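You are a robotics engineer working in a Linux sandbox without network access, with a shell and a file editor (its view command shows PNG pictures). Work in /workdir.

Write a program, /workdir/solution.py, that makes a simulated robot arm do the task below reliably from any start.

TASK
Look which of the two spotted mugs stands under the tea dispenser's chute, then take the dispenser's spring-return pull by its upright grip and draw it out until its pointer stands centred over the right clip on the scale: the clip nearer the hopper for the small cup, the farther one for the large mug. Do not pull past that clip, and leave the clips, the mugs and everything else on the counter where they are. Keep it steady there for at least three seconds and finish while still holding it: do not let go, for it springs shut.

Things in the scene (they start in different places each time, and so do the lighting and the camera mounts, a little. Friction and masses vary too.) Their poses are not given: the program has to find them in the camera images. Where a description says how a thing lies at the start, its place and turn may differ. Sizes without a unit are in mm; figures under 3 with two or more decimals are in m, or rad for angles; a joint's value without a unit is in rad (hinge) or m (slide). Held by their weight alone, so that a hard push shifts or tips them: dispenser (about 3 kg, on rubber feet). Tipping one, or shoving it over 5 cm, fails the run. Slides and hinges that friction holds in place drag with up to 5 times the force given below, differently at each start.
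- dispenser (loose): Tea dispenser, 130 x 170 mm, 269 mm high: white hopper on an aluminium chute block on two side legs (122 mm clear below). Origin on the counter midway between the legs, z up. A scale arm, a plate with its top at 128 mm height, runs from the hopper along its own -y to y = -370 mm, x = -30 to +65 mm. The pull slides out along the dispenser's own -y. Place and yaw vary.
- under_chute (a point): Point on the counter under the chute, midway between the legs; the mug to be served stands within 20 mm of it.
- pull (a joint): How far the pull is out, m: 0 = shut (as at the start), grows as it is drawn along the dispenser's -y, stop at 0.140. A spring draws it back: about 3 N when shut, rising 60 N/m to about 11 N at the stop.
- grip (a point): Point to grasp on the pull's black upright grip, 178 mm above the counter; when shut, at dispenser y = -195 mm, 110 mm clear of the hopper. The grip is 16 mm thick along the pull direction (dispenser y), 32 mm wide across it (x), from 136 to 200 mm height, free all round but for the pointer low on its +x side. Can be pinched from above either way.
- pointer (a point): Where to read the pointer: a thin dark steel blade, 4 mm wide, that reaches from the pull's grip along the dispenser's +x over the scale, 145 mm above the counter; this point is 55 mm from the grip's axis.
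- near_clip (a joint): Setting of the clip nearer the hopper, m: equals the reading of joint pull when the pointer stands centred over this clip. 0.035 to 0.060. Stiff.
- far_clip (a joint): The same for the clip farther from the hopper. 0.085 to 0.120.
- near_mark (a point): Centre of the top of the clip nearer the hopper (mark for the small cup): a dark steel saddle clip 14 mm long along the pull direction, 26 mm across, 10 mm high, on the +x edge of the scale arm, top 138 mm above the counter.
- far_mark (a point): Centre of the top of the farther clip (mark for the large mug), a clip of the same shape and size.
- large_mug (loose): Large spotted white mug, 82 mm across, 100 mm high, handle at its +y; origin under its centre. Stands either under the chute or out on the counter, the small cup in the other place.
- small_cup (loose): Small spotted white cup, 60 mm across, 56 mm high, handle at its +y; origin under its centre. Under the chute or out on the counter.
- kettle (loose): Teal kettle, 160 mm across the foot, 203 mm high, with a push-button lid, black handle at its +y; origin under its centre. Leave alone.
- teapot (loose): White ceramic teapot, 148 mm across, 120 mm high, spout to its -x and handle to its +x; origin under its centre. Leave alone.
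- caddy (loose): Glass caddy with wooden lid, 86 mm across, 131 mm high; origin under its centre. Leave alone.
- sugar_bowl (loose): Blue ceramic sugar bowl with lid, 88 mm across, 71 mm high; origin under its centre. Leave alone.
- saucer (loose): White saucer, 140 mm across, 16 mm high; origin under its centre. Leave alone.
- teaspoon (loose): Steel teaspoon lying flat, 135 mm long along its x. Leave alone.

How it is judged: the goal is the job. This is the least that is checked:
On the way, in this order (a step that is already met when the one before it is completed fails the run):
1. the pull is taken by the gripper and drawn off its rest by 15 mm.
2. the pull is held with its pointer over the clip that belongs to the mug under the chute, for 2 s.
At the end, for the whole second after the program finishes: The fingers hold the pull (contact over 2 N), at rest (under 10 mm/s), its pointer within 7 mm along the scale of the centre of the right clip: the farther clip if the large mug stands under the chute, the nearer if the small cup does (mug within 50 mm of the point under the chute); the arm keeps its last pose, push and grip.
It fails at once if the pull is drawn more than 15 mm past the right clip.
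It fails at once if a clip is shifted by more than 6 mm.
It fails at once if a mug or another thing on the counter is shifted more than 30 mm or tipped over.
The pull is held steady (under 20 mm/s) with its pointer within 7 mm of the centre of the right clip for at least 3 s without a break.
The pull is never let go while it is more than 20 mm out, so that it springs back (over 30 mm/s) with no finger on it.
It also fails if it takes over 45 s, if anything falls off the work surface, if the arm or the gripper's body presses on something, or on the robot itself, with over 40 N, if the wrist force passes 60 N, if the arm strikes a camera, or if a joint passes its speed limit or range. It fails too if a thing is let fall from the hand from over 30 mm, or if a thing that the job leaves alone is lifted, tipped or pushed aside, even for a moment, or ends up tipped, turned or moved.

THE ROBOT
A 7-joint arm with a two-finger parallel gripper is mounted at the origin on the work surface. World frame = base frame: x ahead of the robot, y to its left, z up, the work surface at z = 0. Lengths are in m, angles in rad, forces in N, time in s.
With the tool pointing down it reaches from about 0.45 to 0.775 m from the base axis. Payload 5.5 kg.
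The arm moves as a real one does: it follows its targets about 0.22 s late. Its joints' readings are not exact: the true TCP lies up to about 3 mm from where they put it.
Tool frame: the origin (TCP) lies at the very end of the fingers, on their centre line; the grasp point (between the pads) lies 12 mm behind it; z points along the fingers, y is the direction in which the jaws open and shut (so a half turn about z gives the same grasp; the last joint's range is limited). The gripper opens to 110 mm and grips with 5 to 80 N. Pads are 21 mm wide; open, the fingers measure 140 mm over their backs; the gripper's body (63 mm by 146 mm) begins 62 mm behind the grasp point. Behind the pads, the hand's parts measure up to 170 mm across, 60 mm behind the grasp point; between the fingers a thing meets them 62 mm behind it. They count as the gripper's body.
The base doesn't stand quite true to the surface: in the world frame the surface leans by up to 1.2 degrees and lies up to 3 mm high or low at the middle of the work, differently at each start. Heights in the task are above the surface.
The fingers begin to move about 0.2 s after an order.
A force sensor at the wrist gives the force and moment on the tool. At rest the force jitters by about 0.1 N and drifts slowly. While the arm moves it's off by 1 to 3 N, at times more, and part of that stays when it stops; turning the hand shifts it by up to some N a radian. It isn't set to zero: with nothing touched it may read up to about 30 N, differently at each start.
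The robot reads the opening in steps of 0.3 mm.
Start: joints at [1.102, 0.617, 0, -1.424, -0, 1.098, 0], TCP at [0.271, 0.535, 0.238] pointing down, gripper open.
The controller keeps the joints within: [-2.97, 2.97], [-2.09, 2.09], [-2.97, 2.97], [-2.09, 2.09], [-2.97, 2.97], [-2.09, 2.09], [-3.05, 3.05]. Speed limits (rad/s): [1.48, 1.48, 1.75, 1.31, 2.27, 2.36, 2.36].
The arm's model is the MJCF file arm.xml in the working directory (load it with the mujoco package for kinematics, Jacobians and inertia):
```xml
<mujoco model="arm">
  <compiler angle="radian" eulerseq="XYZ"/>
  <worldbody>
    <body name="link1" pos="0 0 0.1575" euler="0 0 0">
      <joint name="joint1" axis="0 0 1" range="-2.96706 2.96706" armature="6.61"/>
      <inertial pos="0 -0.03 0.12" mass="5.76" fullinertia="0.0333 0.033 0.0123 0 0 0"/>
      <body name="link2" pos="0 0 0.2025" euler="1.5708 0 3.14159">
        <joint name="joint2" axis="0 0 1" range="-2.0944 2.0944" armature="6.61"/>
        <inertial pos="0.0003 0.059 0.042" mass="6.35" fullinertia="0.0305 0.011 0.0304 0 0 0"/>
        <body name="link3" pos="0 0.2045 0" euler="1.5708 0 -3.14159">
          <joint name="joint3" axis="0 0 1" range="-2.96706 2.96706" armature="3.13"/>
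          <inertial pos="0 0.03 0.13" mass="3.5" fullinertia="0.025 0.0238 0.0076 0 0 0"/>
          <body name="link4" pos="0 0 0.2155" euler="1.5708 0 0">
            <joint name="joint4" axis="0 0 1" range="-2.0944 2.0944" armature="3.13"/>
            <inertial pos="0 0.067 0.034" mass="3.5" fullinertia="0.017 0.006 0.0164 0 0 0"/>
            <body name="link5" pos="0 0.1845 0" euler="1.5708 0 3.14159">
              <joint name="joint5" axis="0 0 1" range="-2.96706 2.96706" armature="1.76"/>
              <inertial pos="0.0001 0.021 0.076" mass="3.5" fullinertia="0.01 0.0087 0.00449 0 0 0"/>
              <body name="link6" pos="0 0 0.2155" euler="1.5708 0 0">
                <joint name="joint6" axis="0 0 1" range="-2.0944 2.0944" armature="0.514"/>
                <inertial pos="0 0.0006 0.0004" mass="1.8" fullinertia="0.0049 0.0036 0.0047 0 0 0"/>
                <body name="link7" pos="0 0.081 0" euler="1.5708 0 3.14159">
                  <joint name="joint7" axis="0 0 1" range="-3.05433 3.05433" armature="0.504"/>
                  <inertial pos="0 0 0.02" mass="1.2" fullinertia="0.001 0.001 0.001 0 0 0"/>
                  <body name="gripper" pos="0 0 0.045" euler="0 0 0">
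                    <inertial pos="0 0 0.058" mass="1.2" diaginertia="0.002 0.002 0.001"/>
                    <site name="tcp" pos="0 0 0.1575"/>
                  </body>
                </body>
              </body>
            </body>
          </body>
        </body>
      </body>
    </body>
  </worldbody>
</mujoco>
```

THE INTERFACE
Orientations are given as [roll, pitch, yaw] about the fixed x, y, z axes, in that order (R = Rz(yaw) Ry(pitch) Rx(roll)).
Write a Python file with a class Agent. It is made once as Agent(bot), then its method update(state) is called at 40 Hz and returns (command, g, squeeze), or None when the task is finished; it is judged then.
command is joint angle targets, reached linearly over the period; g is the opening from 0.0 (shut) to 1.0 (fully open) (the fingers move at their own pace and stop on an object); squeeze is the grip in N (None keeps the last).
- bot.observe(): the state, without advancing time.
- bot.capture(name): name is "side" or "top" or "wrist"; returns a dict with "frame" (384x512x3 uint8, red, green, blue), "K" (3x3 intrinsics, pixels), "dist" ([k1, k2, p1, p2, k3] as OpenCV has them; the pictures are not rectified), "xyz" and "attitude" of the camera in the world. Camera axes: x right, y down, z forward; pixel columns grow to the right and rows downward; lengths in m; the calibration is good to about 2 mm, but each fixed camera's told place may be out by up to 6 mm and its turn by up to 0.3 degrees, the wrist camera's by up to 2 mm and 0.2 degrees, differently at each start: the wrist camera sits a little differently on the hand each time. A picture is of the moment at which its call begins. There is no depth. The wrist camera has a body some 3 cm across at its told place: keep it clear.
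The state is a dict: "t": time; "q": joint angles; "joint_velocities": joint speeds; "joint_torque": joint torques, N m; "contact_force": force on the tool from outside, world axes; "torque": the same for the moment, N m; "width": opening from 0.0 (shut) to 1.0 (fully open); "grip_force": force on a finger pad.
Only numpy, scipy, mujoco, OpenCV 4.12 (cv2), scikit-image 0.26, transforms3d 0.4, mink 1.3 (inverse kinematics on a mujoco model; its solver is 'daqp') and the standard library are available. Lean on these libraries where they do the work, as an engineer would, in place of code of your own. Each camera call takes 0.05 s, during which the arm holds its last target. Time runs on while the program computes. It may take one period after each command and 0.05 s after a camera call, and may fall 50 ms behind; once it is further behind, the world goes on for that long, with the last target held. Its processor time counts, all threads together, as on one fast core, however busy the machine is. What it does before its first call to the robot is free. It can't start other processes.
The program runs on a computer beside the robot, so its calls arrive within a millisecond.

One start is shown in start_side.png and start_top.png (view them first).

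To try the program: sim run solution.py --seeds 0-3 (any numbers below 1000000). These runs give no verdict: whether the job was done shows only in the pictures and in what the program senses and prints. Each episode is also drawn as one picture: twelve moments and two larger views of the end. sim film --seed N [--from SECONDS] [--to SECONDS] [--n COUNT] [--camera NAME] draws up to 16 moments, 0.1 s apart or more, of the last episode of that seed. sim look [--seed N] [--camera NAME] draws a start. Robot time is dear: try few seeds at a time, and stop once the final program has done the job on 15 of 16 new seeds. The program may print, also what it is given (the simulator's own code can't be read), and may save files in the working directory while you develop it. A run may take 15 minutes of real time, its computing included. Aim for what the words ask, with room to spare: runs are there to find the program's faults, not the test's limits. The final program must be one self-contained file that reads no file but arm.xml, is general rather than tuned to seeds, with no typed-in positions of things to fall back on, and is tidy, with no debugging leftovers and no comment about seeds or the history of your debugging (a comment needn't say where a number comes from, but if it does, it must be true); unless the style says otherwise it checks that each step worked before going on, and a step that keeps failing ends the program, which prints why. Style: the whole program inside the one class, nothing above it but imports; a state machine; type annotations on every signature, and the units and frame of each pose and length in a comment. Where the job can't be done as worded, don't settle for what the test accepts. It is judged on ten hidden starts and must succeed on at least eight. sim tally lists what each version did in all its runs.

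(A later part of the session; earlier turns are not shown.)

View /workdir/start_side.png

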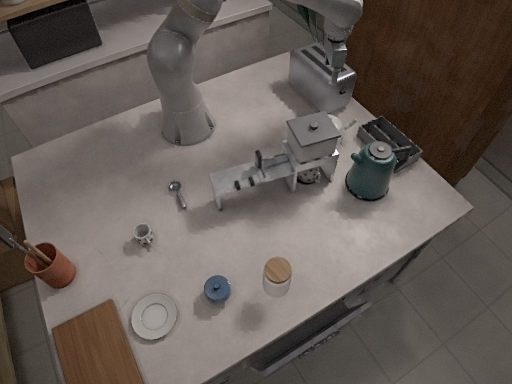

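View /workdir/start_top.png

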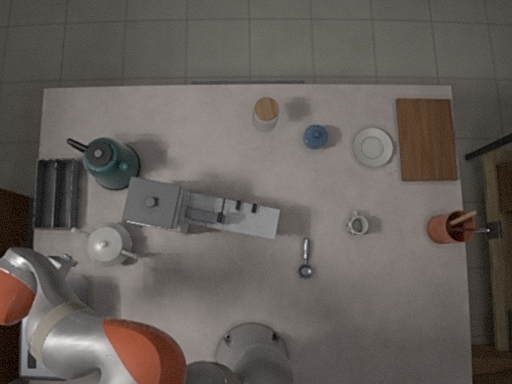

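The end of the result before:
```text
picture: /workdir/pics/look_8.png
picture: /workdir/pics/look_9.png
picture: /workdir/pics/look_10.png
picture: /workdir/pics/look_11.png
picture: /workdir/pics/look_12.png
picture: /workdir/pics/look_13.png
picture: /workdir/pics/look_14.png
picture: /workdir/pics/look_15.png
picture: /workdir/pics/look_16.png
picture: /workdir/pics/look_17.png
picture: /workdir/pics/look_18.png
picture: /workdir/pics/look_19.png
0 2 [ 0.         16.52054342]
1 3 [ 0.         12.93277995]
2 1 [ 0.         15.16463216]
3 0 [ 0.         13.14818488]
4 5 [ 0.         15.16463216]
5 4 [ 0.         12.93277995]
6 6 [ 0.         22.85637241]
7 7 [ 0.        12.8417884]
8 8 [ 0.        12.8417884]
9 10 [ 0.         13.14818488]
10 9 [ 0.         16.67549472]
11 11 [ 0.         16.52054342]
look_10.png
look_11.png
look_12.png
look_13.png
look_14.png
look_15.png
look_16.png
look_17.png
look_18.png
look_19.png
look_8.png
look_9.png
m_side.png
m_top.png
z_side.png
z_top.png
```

```bash
cd /workdir; cat > dev/g.py <<'E'
import cv2,numpy as np,pickle
from transforms3d.euler import euler2mat
def load(s): return pickle.load(open(f'data/s{s}.pkl','rb'))
def back(c,uv,z):
    n=cv2.undistortPoints(np.array(uv,float).reshape(-1,1,2),c['K'],c['dist']).reshape(-1,2)
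    r=np.c_[n,np.ones(len(n))]@euler2mat(*c['attitude']).T
    return c['xyz']+r*((z-c['xyz'][2])/r[:,2])[:,None]
def proj(c,P):
    p=(np.atleast_2d(P)-c['xyz'])@euler2mat(*c['attitude'])
    return cv2.projectPoints(p,np.zeros(3),np.zeros(3),c['K'],c['dist'])[0].reshape(-1,2)
E
cat > dev/t.py <<'E'
from g import *
S=lambda x,y:(175+(x%540+.5)/3-.5,115+(y%420+.5)/3-.5)
T=lambda x,y:(120+(x%660+.5)/3-.5,140+(y%360+.5)/3-.5)
d=load(0); print('seed0 knob',back(d['top'],T(184,548),.269),back(d['side'],S(357,476),.269),'cup',back(d['side'],S(352,634),.056))
d=load(3); print('seed3 knob',back(d['top'],T(914,113),.269),back(d['side'],S(913,120),.269),'cup',back(d['top'],T(922,205),.056))
d=load(7); print('seed7 knob',back(d['top'],T(824,793),.269),back(d['side'],S(978,945),.269),'cup',back(d['top'],T(853,902),.056))
for s in range(12):
    pass
E
python dev/t.py; sim film --seed 0 --from 0 --to 1.4 --n 4 --camera side
```

```text
seed0 knob [[0.50671162 0.18195691 0.269     ]] [[0.49652265 0.18303016 0.269     ]] cup [[0.54739492 0.17214454 0.056     ]]
seed3 knob [[0.55091128 0.14666787 0.269     ]] [[0.55884391 0.14745371 0.269     ]] cup [[0.49536078 0.15694963 0.056     ]]
seed7 knob [[0.60089227 0.2278645  0.269     ]] [[0.59553207 0.2301162  0.269     ]] cup [[0.53754099 0.23103867 0.056     ]]
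picture: /workdir/pics/part_0_0.png
```

View /workdir/pics/part_0_0.png

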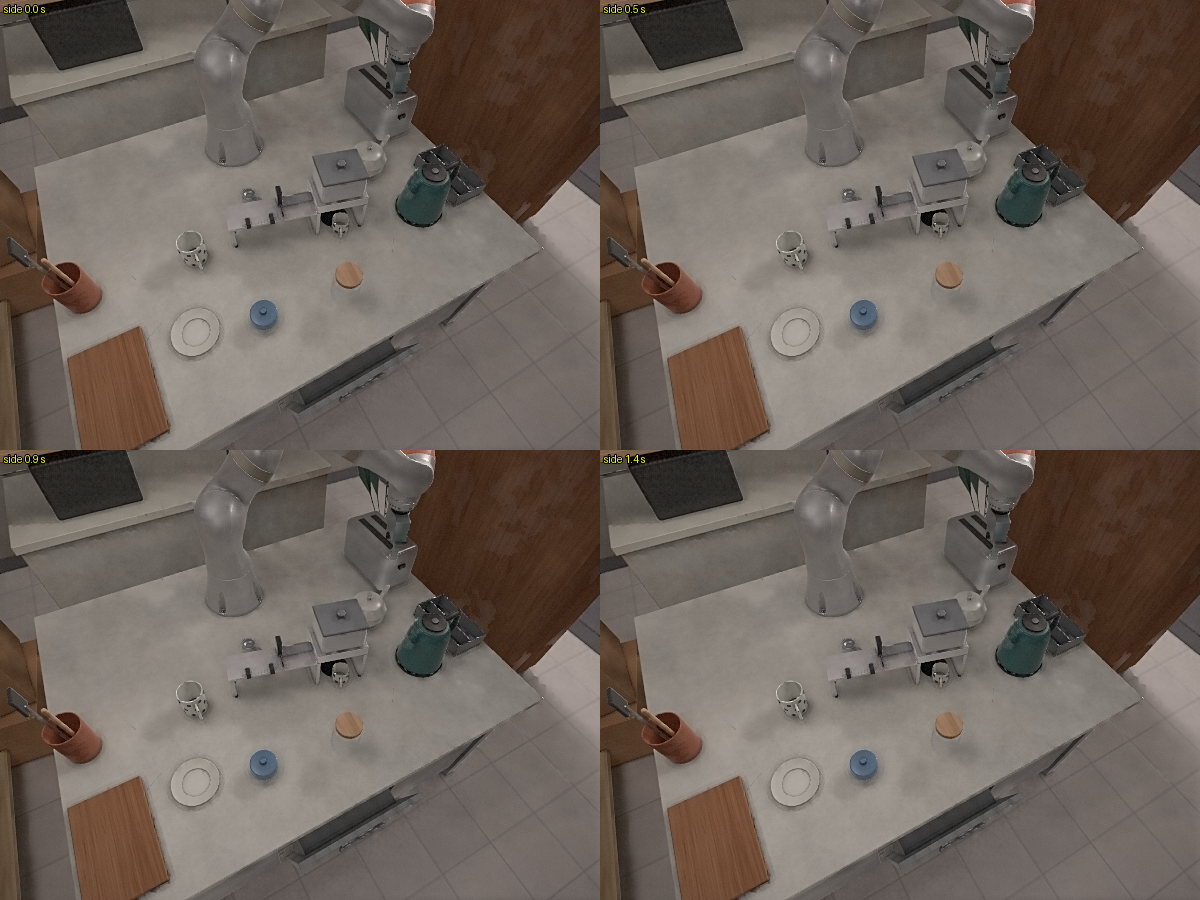

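```bash
cd /workdir; cat > dev/coarse.py <<'E'
from g import *
from skimage.feature import peak_local_max
from scipy import ndimage as ni
import itertools,time
def darkness(c,size):
    g=cv2.GaussianBlur(c['frame'].max(2).astype(np.float32),(0,0),0.8)
    bg=cv2.morphologyEx(g,cv2.MORPH_CLOSE,cv2.getStructuringElement(cv2.MORPH_ELLIPSE,(size,size)))
    return (bg-g)/(bg+20)
def samp(c,im,P):
    uv=proj(c,P); return ni.map_coordinates(im,uv[:,::-1].T,order=1)
def coarse(d):
    top,side=d['top'],d['side']
    dt=darkness(top,11); ds=cv2.dilate(darkness(side,11),np.ones((7,7)))
    pk=peak_local_max(dt,min_distance=3,threshold_abs=.2,num_peaks=400)[:,::-1]
    C=back(top,pk,.138); G=back(top,pk,.19)
    dm=cv2.dilate(dt,np.ones((3,3)))
    out=[]
    for i,j in itertools.permutations(range(len(C)),2):
        v=C[i,:2]-C[j,:2]; L=np.hypot(*v)
        if not .02<L<.092: continue
        ey=v/L; ex=np.array([ey[1],-ey[0]])
        rel=G[:,:2]-C[i,:2]
        for k in np.flatnonzero((abs(rel@ex+.054)<.016)&(rel@ey>.026)&(rel@ey<.069)):
            def W(p): p=np.array(p,float); return np.c_[G[k,:2]+p[:,:1]*ex+p[:,1:2]*ey,p[:,2]]
            darkp=np.vstack([C[i],C[j],G[k]])
            ptr=W([[.04,0,.145],[.055,0,.145]])
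            clear=W([[x,y,.128] for x in (-.005,.015) for y in np.arange(-.03,-.15,-.015)])
            s=samp(top,dm,darkp).min()+samp(side,ds,darkp).min()+samp(top,dm,ptr).min()-2*samp(top,dt,clear).max()
            out.append((s,G[k,:2],np.arctan2(ex[1],ex[0]),rel[k]@ey,rel[k]@ey+L,rel[k]@ex))
    out.sort(key=lambda o:-o[0]); return out,len(pk)
if __name__=='__main__':
  for s in range(12):
    t=time.time();o,n=coarse(load(s))
    print(s,n,len(o),round(time.time()-t,2),[np.round(x,3) for x in o[0]],[round(float(x[0]),2) for x in o[1:4]], next((round(x[0],2) for x in o if np.hypot(*(x[1]-o[0][1]))>.03),None))
E
python dev/coarse.py
```

```text
0 120 144 0.08 [np.float32(1.358), array([ 0.452, -0.007]), np.float64(-0.257), np.float64(0.034), np.float64(0.109), np.float64(-0.065)] [1.25, 1.18, 0.52] 0.52
1 152 272 0.12 [np.float32(1.008), array([0.553, 0.042]), np.float64(0.23), np.float64(0.054), np.float64(0.093), np.float64(-0.052)] [0.64, 0.63, 0.6] 0.64
2 137 269 0.11 [np.float32(1.019), array([ 0.51 , -0.035]), np.float64(-0.185), np.float64(0.051), np.float64(0.098), np.float64(-0.045)] [0.62, 0.6, 0.57] 0.62
3 133 316 0.11 [np.float32(1.015), array([ 0.552, -0.053]), np.float64(0.285), np.float64(0.057), np.float64(0.119), np.float64(-0.042)] [0.41, 0.38, 0.36] 0.41
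4 144 334 0.12 [np.float32(0.97), array([ 0.532, -0.003]), np.float64(-0.333), np.float64(0.049), np.float64(0.115), np.float64(-0.05)] [0.51, 0.5, 0.47] 0.51
5 148 470 0.15 [np.float32(1.126), array([0.532, 0.022]), np.float64(-0.016), np.float64(0.058), np.float64(0.101), np.float64(-0.05)] [0.9, 0.65, 0.58] 0.65
6 125 307 0.11 [np.float32(1.406), array([0.491, 0.011]), np.float64(-0.044), np.float64(0.061), np.float64(0.116), np.float64(-0.065)] [1.35, 0.54, 0.52] 0.54
7 127 289 0.1 [np.float32(1.276), array([0.569, 0.036]), np.float64(-0.085), np.float64(0.048), np.float64(0.107), np.float64(-0.062)] [1.05, 0.53, 0.51] 0.53
8 147 239 0.11 [np.float32(1.009), array([0.551, 0.049]), np.float64(-0.014), np.float64(0.028), np.float64(0.102), np.float64(-0.067)] [0.99, 0.64, 0.64] 0.64
9 151 254 0.12 [np.float32(1.038), array([ 0.625, -0.002]), np.float64(0.138), np.float64(0.057), np.float64(0.119), np.float64(-0.066)] [0.84, 0.63, 0.61] 0.63
10 122 226 0.09 [np.float32(0.982), array([ 0.542, -0.048]), np.float64(-0.142), np.float64(0.056), np.float64(0.113), np.float64(-0.062)] [0.86, 0.73, 0.64] 0.64
11 158 360 0.14 [np.float32(0.941), array([0.447, 0.023]), np.float64(-0.271), np.float64(0.037), np.float64(0.085), np.float64(-0.065)] [0.65, 0.59, 0.58] 0.65
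```

```bash
cd /workdir; cat > dev/probe2.py <<'E'
import numpy as np, pickle, mujoco, mink, cv2, itertools, hashlib
from transforms3d.euler import euler2mat
from scipy.spatial.transform import Rotation as Ro, Slerp
E
sed -n '4,$p' dev/g.py >> dev/probe2.py; sed -n '2,/return out/p' dev/coarse.py >> dev/probe2.py; cat >> dev/probe2.py <<'E'
class Agent:
    def __init__(s,bot):
        s.m=mujoco.MjModel.from_xml_path('arm.xml'); s.cfg=mink.Configuration(s.m)
        s.task=mink.FrameTask('tcp','site',1.,.5,lm_damping=1e-3); s.post=mink.PostureTask(s.m,[0,0,.02,0,0,0,0]); s.post.set_target(np.zeros(7))
        s.lim=[mink.ConfigurationLimit(s.m)]
        s.bot=bot; s.gen=s.run()
    def fk(s,q):
        s.cfg.update(q); T=s.cfg.get_transform_frame_to_world('tcp','site').as_matrix(); return T[:3,3],T[:3,:3]
    def ik(s,p,R):
        s.cfg.update(s.q); s.task.set_target(mink.SE3.from_rotation_and_translation(mink.SO3.from_matrix(R),p))
        for _ in range(3): s.cfg.integrate_inplace(mink.solve_ik(s.cfg,[s.task,s.post],1.,'daqp',1e-5,limits=s.lim),1.)
        s.q=s.cfg.q.copy()
    def move(s,p,R,T,w=.6):
        p0,R0=s.fk(s.q); sl=Slerp([0,1],Ro.from_matrix([R0,R])); n=int(T*40)
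        for i in range(1,n+1):
            u=i/n;u=u*u*(3-2*u); s.ik(p0+(p-p0)*u,sl(u).as_matrix()); yield
        for i in range(int(w*40)): yield
    def run(s):
        s.q=s.st['q'].copy()
        d={n:s.bot.capture(n) for n in ('side','top','wrist')}
        seed=[k for k in range(12) if np.allclose(load(k)['top']['xyz'],d['top']['xyz'])][0]
        o=coarse(d)[0][0]; g=o[1]; yaw=o[2]
        p,R=s.fk(s.q); print(R.round(3), R.T@(d['wrist']['xyz']-p), (R.T@euler2mat(*d['wrist']['attitude'])).round(3))
        Rz=lambda a:euler2mat(0,0,a)
        off=(d['wrist']['xyz']-p); Rt=Rz(-np.arctan2(off[1],off[0]))@R
        yield from s.move(np.r_[p[:2],.36],R,1,0)
        V=[]
        for (dx,dy,z,T) in ((0,-.04,.36,2.5),(0,-.09,.26,1.2),(0,-.01,.26,1)):
            yield from s.move(np.r_[g,z]+Rz(yaw)@[dx,dy,0],Rz(yaw)@Rt,T)
            V.append(s.bot.capture('wrist')); print(s.q.round(2),(s.fk(s.st['q'])[0]-s.fk(s.q)[0]).round(4),s.st['contact_force'].round(1))
        yield from s.move(np.r_[g,.36]+Rz(yaw)@[0,-.04,0],Rz(yaw)@Rt,1,0)
        O=np.r_[g,0]+Rz(yaw)@[0,.195,0]
        yield from s.move(np.array([.36,-.0,.36]),Rz(np.pi/2-.4)@Rt,2,0)
        yield from s.move(np.array([O[0]-.19,O[1]-.03,.30]),euler2mat(0,-.3,0)@Rz(np.pi/2)@Rt,2)
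        V.append(s.bot.capture('wrist')); print(s.q.round(2),s.fk(s.q)[0].round(3))
        d['V']=V; pickle.dump(d,open(f'data/v{seed}.pkl','wb'))
    def update(s,st):
        s.st=st
        try: next(s.gen)
        except StopIteration: return None
        return s.q,1.0,None
E
sim run dev/probe2.py --seeds 3
cat > dev/show.py <<'E'
import pickle,sys,cv2,numpy as np
cv2.imwrite('pics/v.png',np.vstack([np.hstack([v['frame'][:,:,::-1] for v in pickle.load(open(f'data/v{s}.pkl','rb'))['V']]) for s in sys.argv[1:]]))
E
python dev/show.py 3
```

View /workdir/pics/v.png

```text
seed 3: stopped at 0.15 s: the program stopped with an error, or used up its computing time (0.15 s)
  peaks (forces smoothed over 0.04 s; joint_speed as a share of its limit): {'wrist_N': 0.02, 'joint_speed': 0.0}
  printed:
    Traceback (most recent call last):
      File "/workdir/dev/probe2.py", line 78, in update
        try: next(s.gen)
             ~~~~^^^^^^^
      File "/workdir/dev/probe2.py", line 60, in run
        seed=[k for k in range(12) if np.allclose(load(k)['top']['xyz'],d['top']['xyz'])][0]
                                                  ^^^^
    NameError: name 'load' is not defined. Did you mean: 'float'?
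1 run
Traceback (most recent call last):
  File "/workdir/dev/show.py", line 2, in <module>
    cv2.imwrite('pics/v.png',np.vstack([np.hstack([v['frame'][:,:,::-1] for v in pickle.load(open(f'data/v{s}.pkl','rb'))['V']]) for s in sys.argv[1:]]))
                                                                                             ~~~~^^^^^^^^^^^^^^^^^^^^^^^
FileNotFoundError: [Errno 2] No such file or directory: 'data/v3.pkl'
```

```text
The path /workdir/pics/v.png does not exist. Please provide a valid path.
```

```bash
cd /workdir; sed -i "4i def load(s): return pickle.load(open(f'data/s{s}.pkl','rb'))" dev/probe2.py; sim run dev/probe2.py --seeds 3;python dev/show.py 3
```

View /workdir/pics/v.png

```text
seed 3: ran (14.84 s, 0.09 s of it while the program computed)
  peaks (forces smoothed over 0.04 s; joint_speed as a share of its limit): {'wrist_N': 1.39, 'joint_speed': 0.58}
  printed:
    [[-0.452 -0.892  0.001]
     [-0.892  0.452  0.001]
     [-0.002  0.    -1.   ]] [-0.06750276 -0.00857066 -0.13752026] [[ 0.001  0.964  0.267]
     [-1.     0.001 -0.   ]
     [-0.001 -0.267  0.964]]
    [-0.16  0.45 -0.   -1.36  0.    1.33 -0.57] [-0.      0.0001 -0.    ] [ 1.9 -0.   0.2]
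    [-0.24  0.58 -0.   -1.42  0.    1.14 -0.65] [-0.  0.  0.] [2.3 0.2 0.1]
    [-0.11  0.5   0.   -1.54  0.    1.09 -0.52] [ 0. -0.  0.] [ 2.2 -0.2 -0. ]
    [ 0.43 -0.12 -0.   -2.09 -0.14  0.96 -1.19] [0.356 0.126 0.343]
seed 3 drawn, picture: /workdir/pics/film_14_3.png
1 run
```

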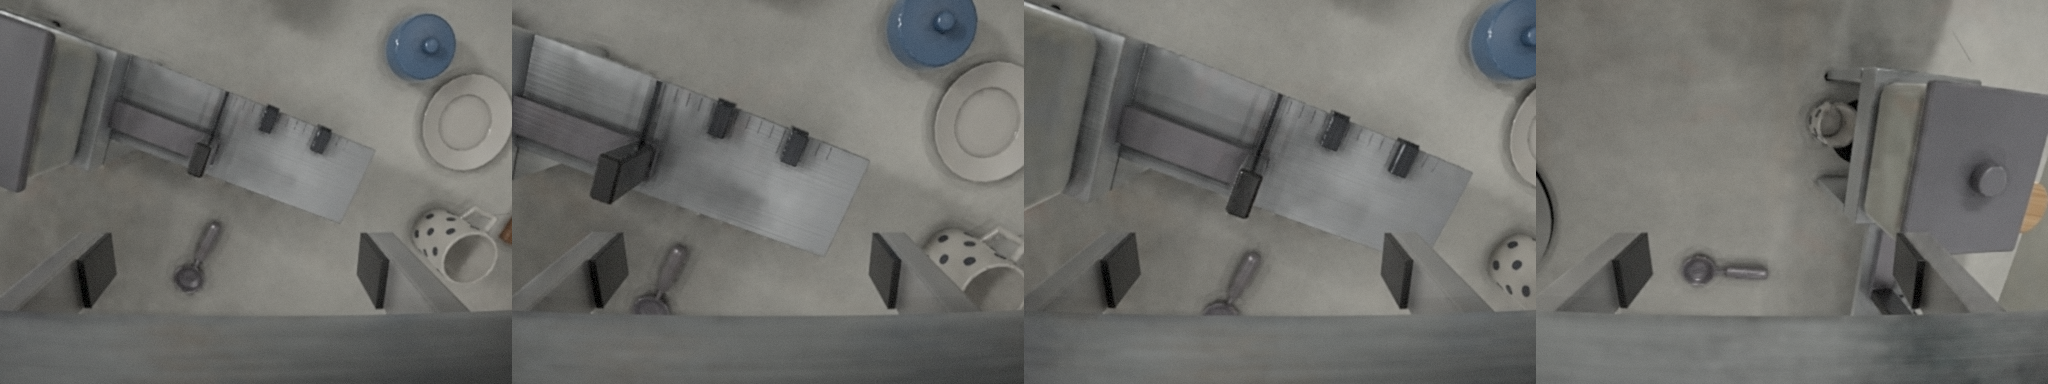

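```bash
cd /workdir; python -c "
import pickle,cv2,numpy as np
V=pickle.load(open('data/v3.pkl','rb'))['V']
im=[cv2.resize(cv2.convertScaleAbs(v['frame'][:,:,::-1],alpha=1.5),None,fx=2,fy=2,interpolation=cv2.INTER_CUBIC) for v in V]
cv2.imwrite('pics/v.png',np.vstack([np.hstack(im[:2]),np.hstack(im[2:])]))"
```

View /workdir/pics/v.png

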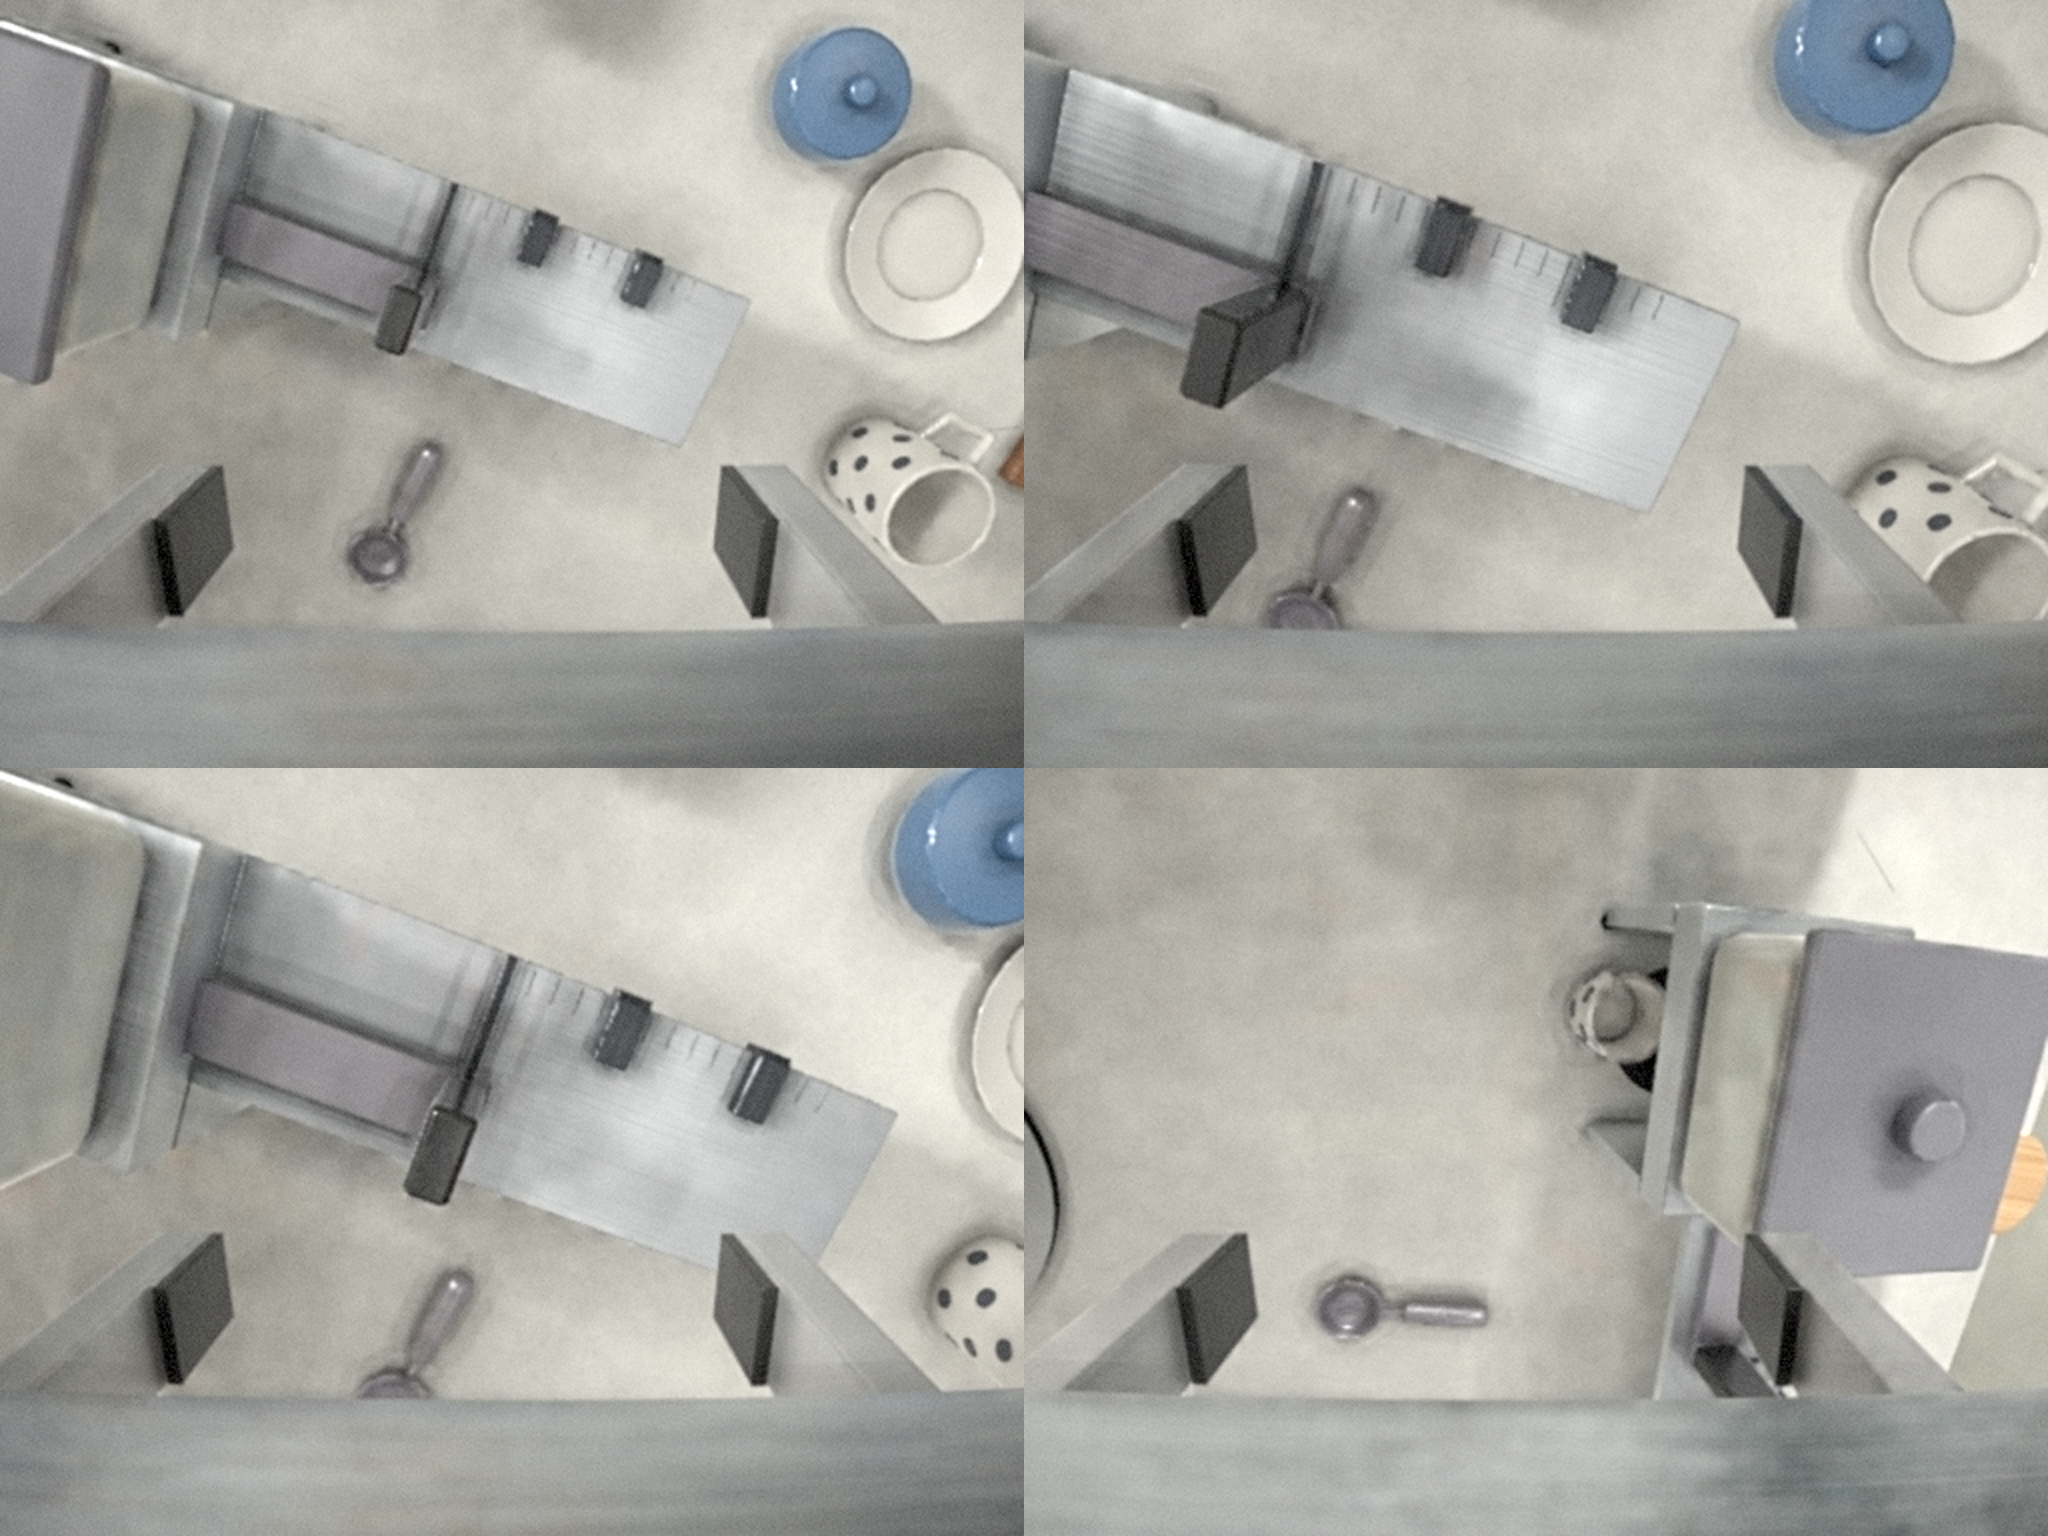

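```bash
cd /workdir; cat > dev/t.py <<'E'
from g import *
d=pickle.load(open('data/v3.pkl','rb'));V=d['V']
def px(x,y): return ((x%1024+.5)/2-.5,(y%768+.5)/2-.5), V[(x>=1024)+2*(y>=768)]
def B(x,y,z): uv,c=px(x,y); return back(c,uv,z)[0]
def tri(*pts):
    A=0;b=0
    for p in pts:
        uv,c=px(*p); r=back(c,uv,0)[0]-c['xyz']; r/=np.linalg.norm(r); M=np.eye(3)-np.outer(r,r);A=A+M;b=b+M@c['xyz']
    return np.linalg.solve(A,b)
c1=tri((750,300),(1739,319),(897,1111)); c2=tri((682,447),(1649,512)); c0=tri((263,112),(1070,70),(246,856))
print(c0,c1,c2)
ey=(c0-c1)[:2];ey/=np.linalg.norm(ey);ex=np.array([ey[1],-ey[0]]);print('yaw',np.arctan2(ex[1],ex[0]))
O=c1[:2]-.065*ex+.37*ey
L=lambda P:np.r_[(P[:2]-O)@ex,(P[:2]-O)@ey,P[2]].round(4)
print('O',O,L(c0),L(c2))
print('grip',L(tri((398,319),(1211,357),(440,1155))))
print('tip',L(tri((455,185),(1319,163),(514,957))))
print('near',L(tri((541,238),(1447,237),(624,1029))),'far',L(tri((644,279),(1592,293),(762,1083))))
print('lid',[L(B(*p,.255)) for p in [(108,64),(45,385),(1810,928),(1757,1280),(1985,1268)]], L(tri((45,385),(1757,1280))))
print('knob',L(B(1937,1128,.269)))
print('cup rim',L(B(1588,1020,.056)),L(B(1630,972,.056)),L(B(1640,1066,.056)),'inner bottom',L(B(1615,1013,.006)))
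print('mug rim',[L(B(*p,.1)) for p in [(884,516),(996,512),(945,462),(930,566)]])
T=lambda x,y:(120+(x%660+.5)/3-.5,140+(y%360+.5)/3-.5)
print('top lid',[L(back(d['top'],T(*p),.255)[0]) for p in [(842,52),(995,50),(996,180),(840,183)]])
E
python dev/t.py
```

```text
[0.61709786 0.06393361 0.13054365] [ 0.63111665 -0.21736729  0.1256101 ] [ 0.53637019 -0.22328046  0.12249182]
yaw 0.04979437967929512
O [0.54778091 0.14893881] [ 0.065  -0.0884  0.1305] [-0.0299 -0.3712  0.1225]
grip [ 0.0007 -0.1957  0.1966]
tip [ 0.0649 -0.1963  0.146 ]
near [ 0.0546 -0.2471  0.1298] far [ 0.0543 -0.3084  0.1294]
lid [array([ 0.0638, -0.0782,  0.255 ]), array([-0.0591, -0.0792,  0.255 ]), array([-0.0682,  0.0713,  0.255 ]), array([-0.0625, -0.0706,  0.255 ]), array([ 0.0647, -0.0726,  0.255 ])] [-0.0604 -0.0748  0.2501]
knob [-0.0028  0.0011  0.269 ]
cup rim [-0.0831  0.0107  0.056 ] [-0.0579  0.0429  0.056 ] [-0.0431 -0.0183  0.056 ] inner bottom [-0.0465  0.011   0.006 ]
mug rim [array([-0.0335, -0.5306,  0.1   ]), array([-0.004 , -0.6057,  0.1   ]), array([ 0.0152, -0.5508,  0.1   ]), array([-0.0559, -0.5821,  0.1   ])]
top lid [array([0.0679, 0.0674, 0.255 ]), array([ 0.0654, -0.0789,  0.255 ]), array([-0.0602, -0.0772,  0.255 ]), array([-0.0589,  0.0692,  0.255 ])]
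```

```bash
cd /workdir; cat > dev/m3.py <<'E'
from g import *
rows=[]
for n,sl in (('top',np.s_[170:265,315:410]),('side',np.s_[190:285,90:185])):
    ims=[cv2.resize(cv2.convertScaleAbs(load(s)[n]['frame'][sl][:,:,::-1],alpha=1.4),None,fx=3.5,fy=3.5,interpolation=cv2.INTER_CUBIC) for s in range(12)]
    rows+=[np.hstack(ims[:6]),np.hstack(ims[6:])]
cv2.imwrite('pics/v.png',np.vstack(rows))
E
python dev/m3.py
```

View /workdir/pics/v.png

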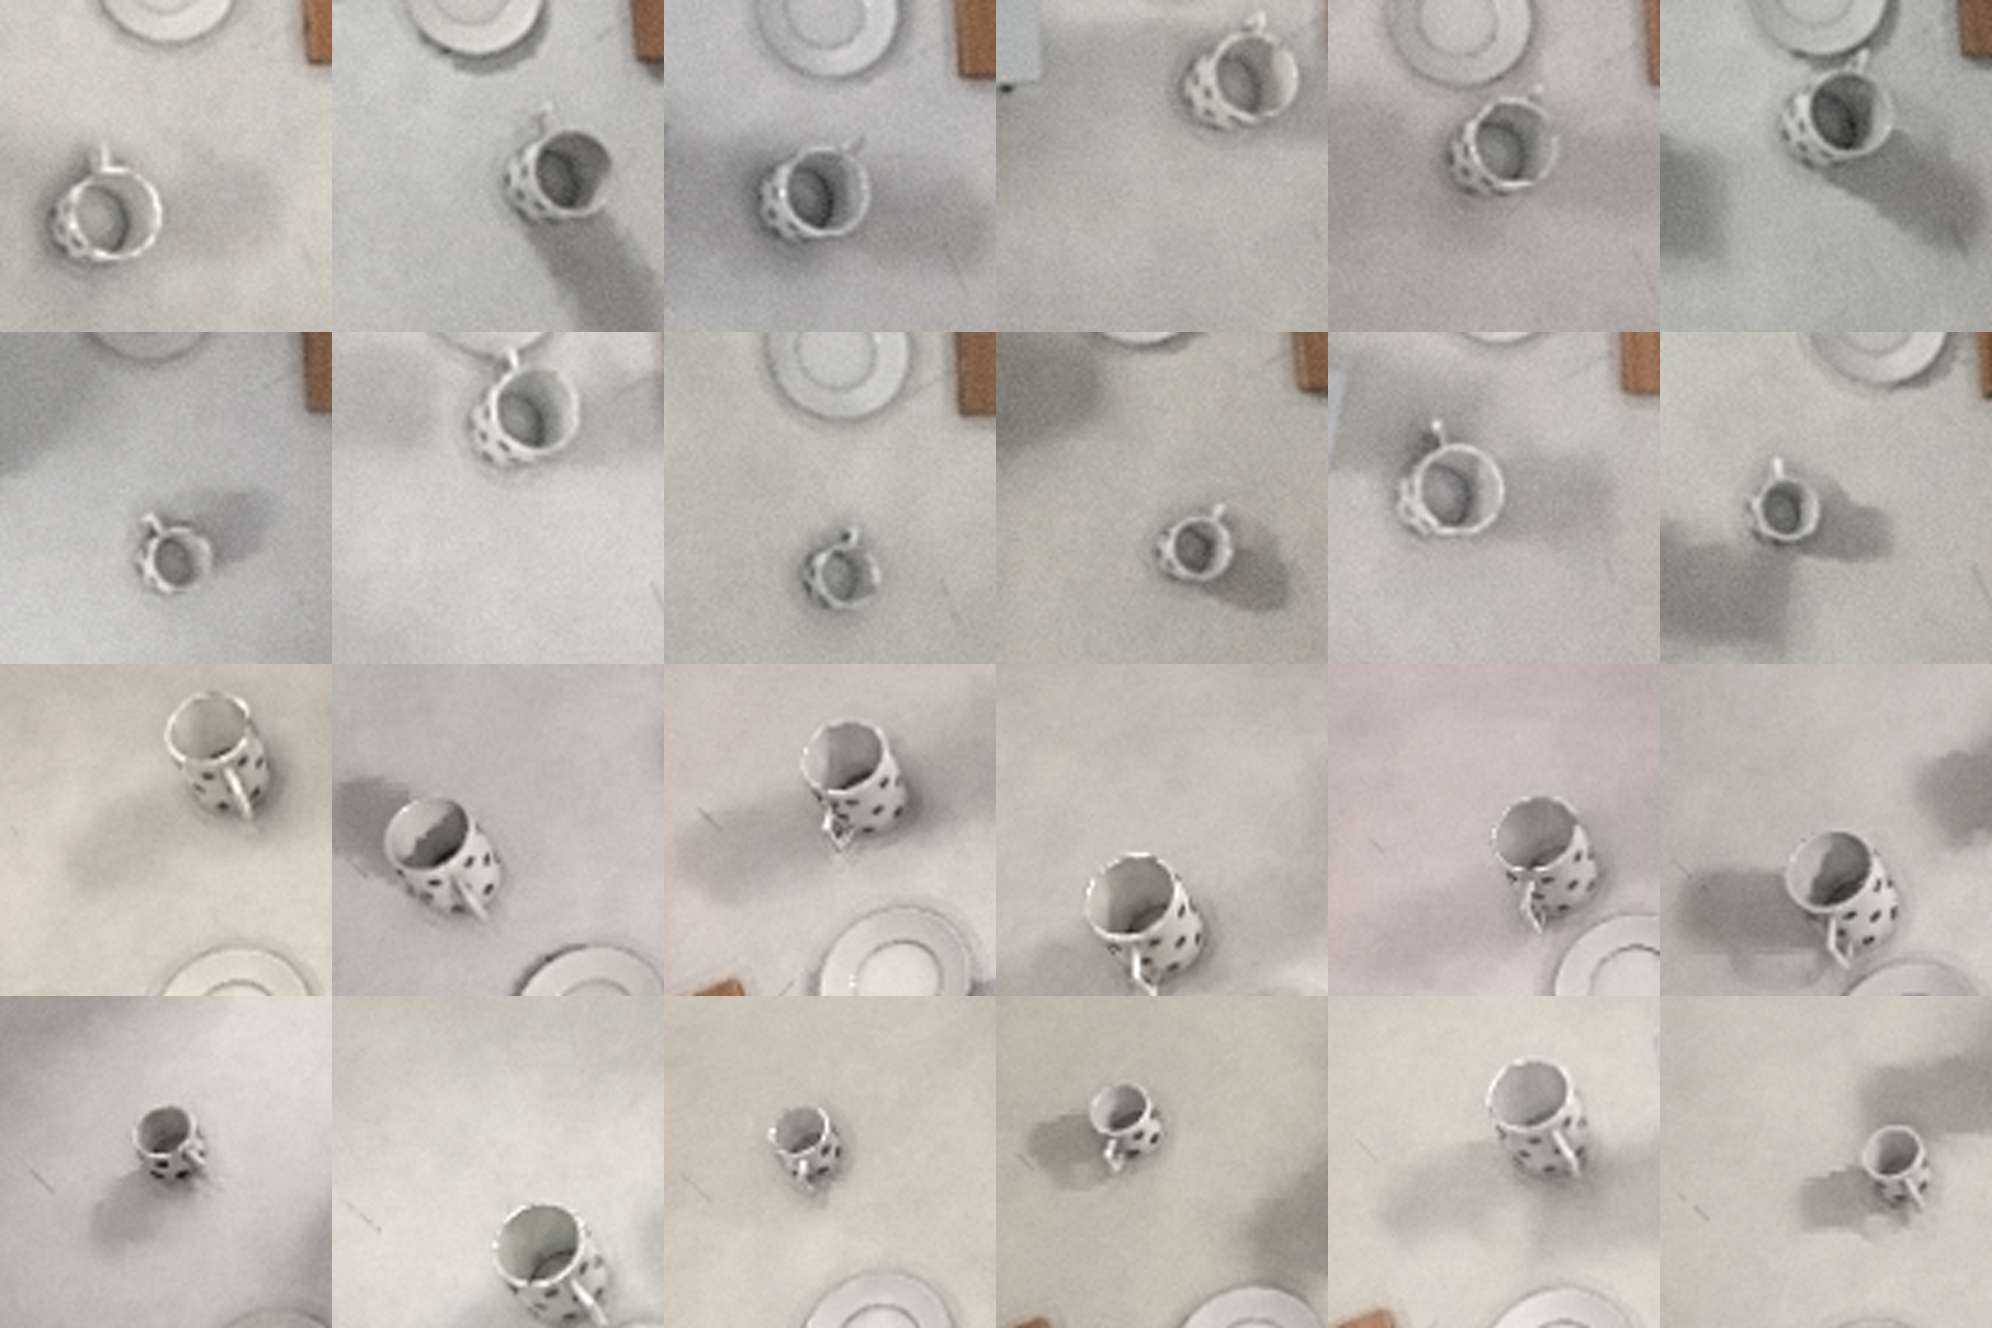

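```bash
cd /workdir; cat > dev/p.py <<'E'
from g import *
import time
def view(c):
    fr=cv2.undistort(c['frame'],c['K'],c['dist']).astype(np.float32)
    R=euler2mat(*c['attitude'])
    return dict(rgb=fr,log=np.log(fr.mean(2)+10),P=c['K']@np.c_[R.T,-R.T@c['xyz']],xyz=c['xyz'])
def dark(v,size):
    g=cv2.GaussianBlur(v['log'],(0,0),.7)
    return cv2.morphologyEx(g,cv2.MORPH_BLACKHAT,cv2.getStructuringElement(cv2.MORPH_ELLIPSE,(size,size)))
def plan(v,im,yaw,pt,cell,n):
    G=np.eye(4);G[:3,:3]=euler2mat(0,0,yaw);G[:2,3]=(.45,0)
    A=np.array([[cell,0,pt[0]-cell*n/2],[0,cell,pt[1]-cell*n/2],[0,0,pt[2]],[0,0,1]])
    return cv2.warpPerspective(im,v['P']@G@A,(n,n),flags=cv2.INTER_LINEAR|cv2.WARP_INVERSE_MAP,borderMode=cv2.BORDER_REPLICATE),G@A
def find(top):
    cell,n=.004,260
    dk=dark(top,11); dd=cv2.dilate(dk,np.ones((2,2)))
    g=cv2.GaussianBlur(top['log'],(0,0),.7)
    res=[]
    for yaw in np.radians(np.arange(-180,180,3)):
        L=lambda im,*p:plan(top,im,yaw,p,cell,n)[0]
        cues=[]
        for y,k in ((-.2425,7),(-.2975,9)):
            cues.append(cv2.dilate(L(dk,.055,y,.138),np.ones((k,1)))/.5)
        cues.append(L(dk,0,-.195,.19)/.5)
        cues.append(cv2.blur(L(dk,.05,-.195,.145),(5,1))/.2)
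        cues.append(1-cv2.blur(L(dk,.005,-.29,.128),(10,30))/.25)
        lid=L(g,0,0,.253)
        gx=cv2.blur(np.minimum(abs(cv2.Sobel(lid,-1,1,0))/.5,1),(1,31));gy=cv2.blur(np.minimum(abs(cv2.Sobel(lid,-1,0,1))/.5,1),(27,1))
        cues+=[np.roll(gx,s,1) for s in (-16,16)]+[np.roll(gy,s,0) for s in (-18,18)]
        sc=np.prod(np.clip(cues,.05,1),0)
        _,m,_,loc=cv2.minMaxLoc(sc)
        o=(plan(top,g[:2,:2],yaw,(0,0,0),cell,n)[1]@[*loc,1])[:2]
        res.append((m,yaw,o,np.array(cues)[:,loc[1],loc[0]]))
    res.sort(key=lambda r:-r[0]); return res
def rim(v,r,h,cell=.002,n=600):
    im,G=plan(v,v['log'],0,(0,0,h),cell,n)
    pad=40;p=np.pad(im,pad,mode='edge'); acc=0
    sh=lambda r,a:(lambda i,j:p[pad+j:pad+j+n,pad+i:pad+i+n])(round(r*np.cos(a)/cell),round(r*np.sin(a)/cell))
    for a in np.linspace(0,2*np.pi,32,endpoint=False):
        m=sh(r-.002,a); acc=acc+np.clip((m-sh(r-.008,a))/.1,-1,1)+np.clip((m-sh(r+.004,a))/.1,-1,1)*.5
    return acc/48,G
if __name__=='__main__':
  for s in range(12):
    d=load(s);top,side=view(d['top']),view(d['side'])
    t=time.time();r=find(top);t=time.time()-t
    print(s,round(t,2),round(r[0][0],3),round(r[0][1],3),r[0][2].round(3),r[0][3].round(2),next(round(x[0],3) for x in r if abs(x[1]-r[0][1])>.3))
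    t=time.time()
    for R,h in ((.03,.056),(.041,.1)):
        a,G=rim(top,R,h);b,_=rim(side,R,h); b=cv2.dilate(b,np.ones((15,15)))
        sc=np.minimum(a,b)
        o=[]
        for k in range(2):
            _,m,_,loc=cv2.minMaxLoc(sc);o+=[round(m,2),a[loc[::-1]].round(2).item(),b[loc[::-1]].round(2).item(),(G@[*loc,1])[:2].round(3)];cv2.circle(sc,loc,30,0,-1)
        print('    ',R,*o,round(time.time()-t,2))
E
python dev/p.py
```

```text
0 0.71 0.597 -0.209 [0.505 0.181] [1.64 1.19 1.33 2.28 0.98 0.99 0.9  0.68 1.  ] 0.011
     0.03 0.4 0.4000000059604645 0.4000000059604645 [ 0.432 -0.324] 0.39 0.4000000059604645 0.38999998569488525 [0.6   0.558] 0.04
     0.041 0.73 0.7599999904632568 0.7300000190734863 [ 0.442 -0.312] 0.33 0.3700000047683716 0.33000001311302185 [0.778 0.058] 0.07
1 0.86 0.715 0.209 [0.523 0.232] [1.34 1.37 1.79 1.   0.93 1.   0.99 1.   0.77] 0.176
     0.03 0.5 0.5099999904632568 0.5 [ 0.466 -0.416] 0.45 0.44999998807907104 0.44999998807907104 [0.596 0.152] 0.03
     0.041 0.64 0.6700000166893005 0.6399999856948853 [ 0.47  -0.416] 0.39 0.38999998569488525 0.4000000059604645 [0.552 0.554] 0.06
2 0.45 0.235 -0.209 [0.541 0.157] [2.23 2.13 1.05 1.19 0.95 1.   0.96 1.   0.26] 0.09
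     0.03 0.44 0.4399999976158142 0.4699999988079071 [ 0.462 -0.37 ] 0.4 0.4000000059604645 0.4399999976158142 [0.594 0.538] 0.03
     0.041 0.77 0.7799999713897705 0.7699999809265137 [ 0.472 -0.362] 0.37 0.38999998569488525 0.3700000047683716 [0.6   0.504] 0.06
3 0.49 0.624 0.052 [0.551 0.141] [1.48 1.7  1.43 1.3  0.97 1.   0.99 0.75 0.86] 0.025
     0.03 0.44 0.46000000834465027 0.4399999976158142 [ 0.556 -0.428] 0.36 0.4000000059604645 0.36000001430511475 [0.65  0.526] 0.03
     0.041 0.8 0.8100000023841858 0.800000011920929 [ 0.556 -0.424] 0.33 0.33000001311302185 0.3499999940395355 [0.604 0.484] 0.07
4 0.49 0.967 -0.262 [0.563 0.189] [2.06 1.67 1.21 1.87 0.97 1.   1.   1.   1.  ] 0.054
     0.03 0.38 0.3799999952316284 0.4000000059604645 [0.564 0.568] 0.36 0.38999998569488525 0.36000001430511475 [ 0.508 -0.386] 0.03
     0.041 0.67 0.7200000286102295 0.6700000166893005 [ 0.51  -0.366] 0.32 0.3499999940395355 0.3199999928474426 [0.596 0.496] 0.06
5 0.47 0.585 0.0 [0.518 0.22 ] [2.24 2.24 1.38 1.43 0.93 1.   0.89 0.84 0.84] 0.13
     0.03 0.46 0.46000000834465027 0.5199999809265137 [ 0.512 -0.386] 0.45 0.5099999904632568 0.44999998807907104 [0.568 0.134] 0.03
     0.041 0.73 0.7799999713897705 0.7300000190734863 [ 0.518 -0.38 ] 0.37 0.3700000047683716 0.4399999976158142 [0.538 0.546] 0.06
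6 0.49 0.857 -0.105 [0.512 0.203] [1.51 1.26 1.38 1.07 0.98 1.   1.   1.   0.88] 0.088
     0.03 0.69 0.75 0.6899999976158142 [ 0.44  -0.388] 0.45 0.46000000834465027 0.44999998807907104 [0.666 0.5  ] 0.04
     0.041 0.38 0.3799999952316284 0.3799999952316284 [0.664 0.47 ] 0.32 0.3400000035762787 0.3199999928474426 [0.478 0.11 ] 0.07
7 0.49 0.753 -0.157 [0.599 0.227] [1.83 1.76 1.41 2.09 0.97 1.   1.   0.81 0.96] 0.031
     0.03 0.45 0.46000000834465027 0.44999998807907104 [ 0.57 -0.39] 0.35 0.36000001430511475 0.3499999940395355 [ 0.82  -0.208] 0.03
     0.041 0.77 0.7699999809265137 0.7799999713897705 [ 0.572 -0.37 ] 0.37 0.3700000047683716 0.3700000047683716 [0.568 0.54 ] 0.06
8 0.48 0.611 0.157 [0.529 0.243] [2.43 2.34 1.57 2.69 0.96 0.97 1.   0.65 1.  ] 0.018
     0.03 0.78 0.8399999737739563 0.7799999713897705 [ 0.426 -0.402] 0.38 0.3799999952316284 0.4300000071525574 [0.546 0.462] 0.03
     0.041 0.3 0.30000001192092896 0.3100000023841858 [0.638 0.454] 0.28 0.2800000011920929 0.2800000011920929 [0.522 0.216] 0.06
9 0.46 0.757 0.105 [0.607 0.193] [1.99 1.77 1.25 1.17 0.96 1.   0.94 0.89 0.94] 0.101
     0.03 0.77 0.9100000262260437 0.7699999809265137 [ 0.442 -0.4  ] 0.41 0.4099999964237213 0.49000000953674316 [0.664 0.58 ] 0.03
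     0.041 0.38 0.3799999952316284 0.38999998569488525 [0.54  0.548] 0.36 0.36000001430511475 0.38999998569488525 [0.654 0.102] 0.06
10 0.47 0.173 -0.157 [0.586 0.141] [1.22 0.86 0.89 1.46 0.96 1.   0.99 0.58 0.41] 0.028
     0.03 0.39 0.38999998569488525 0.4000000059604645 [ 0.47  -0.348] 0.31 0.3199999928474426 0.3100000023841858 [0.624 0.164] 0.03
     0.041 0.74 0.7400000095367432 0.7400000095367432 [ 0.48 -0.34] 0.3 0.30000001192092896 0.3199999928474426 [0.554 0.034] 0.06
11 0.46 0.258 0.785 [0.464 0.54 ] [0.95 1.06 1.03 0.94 0.86 0.78 0.7  0.87 0.71] 0.219
     0.03 0.86 0.8899999856948853 0.8600000143051147 [ 0.472 -0.314] 0.41 0.4099999964237213 0.5 [0.642 0.476] 0.03
     0.041 0.41 0.4399999976158142 0.4099999964237213 [0.582 0.51 ] 0.36 0.3700000047683716 0.36000001430511475 [0.668 0.476] 0.07
```

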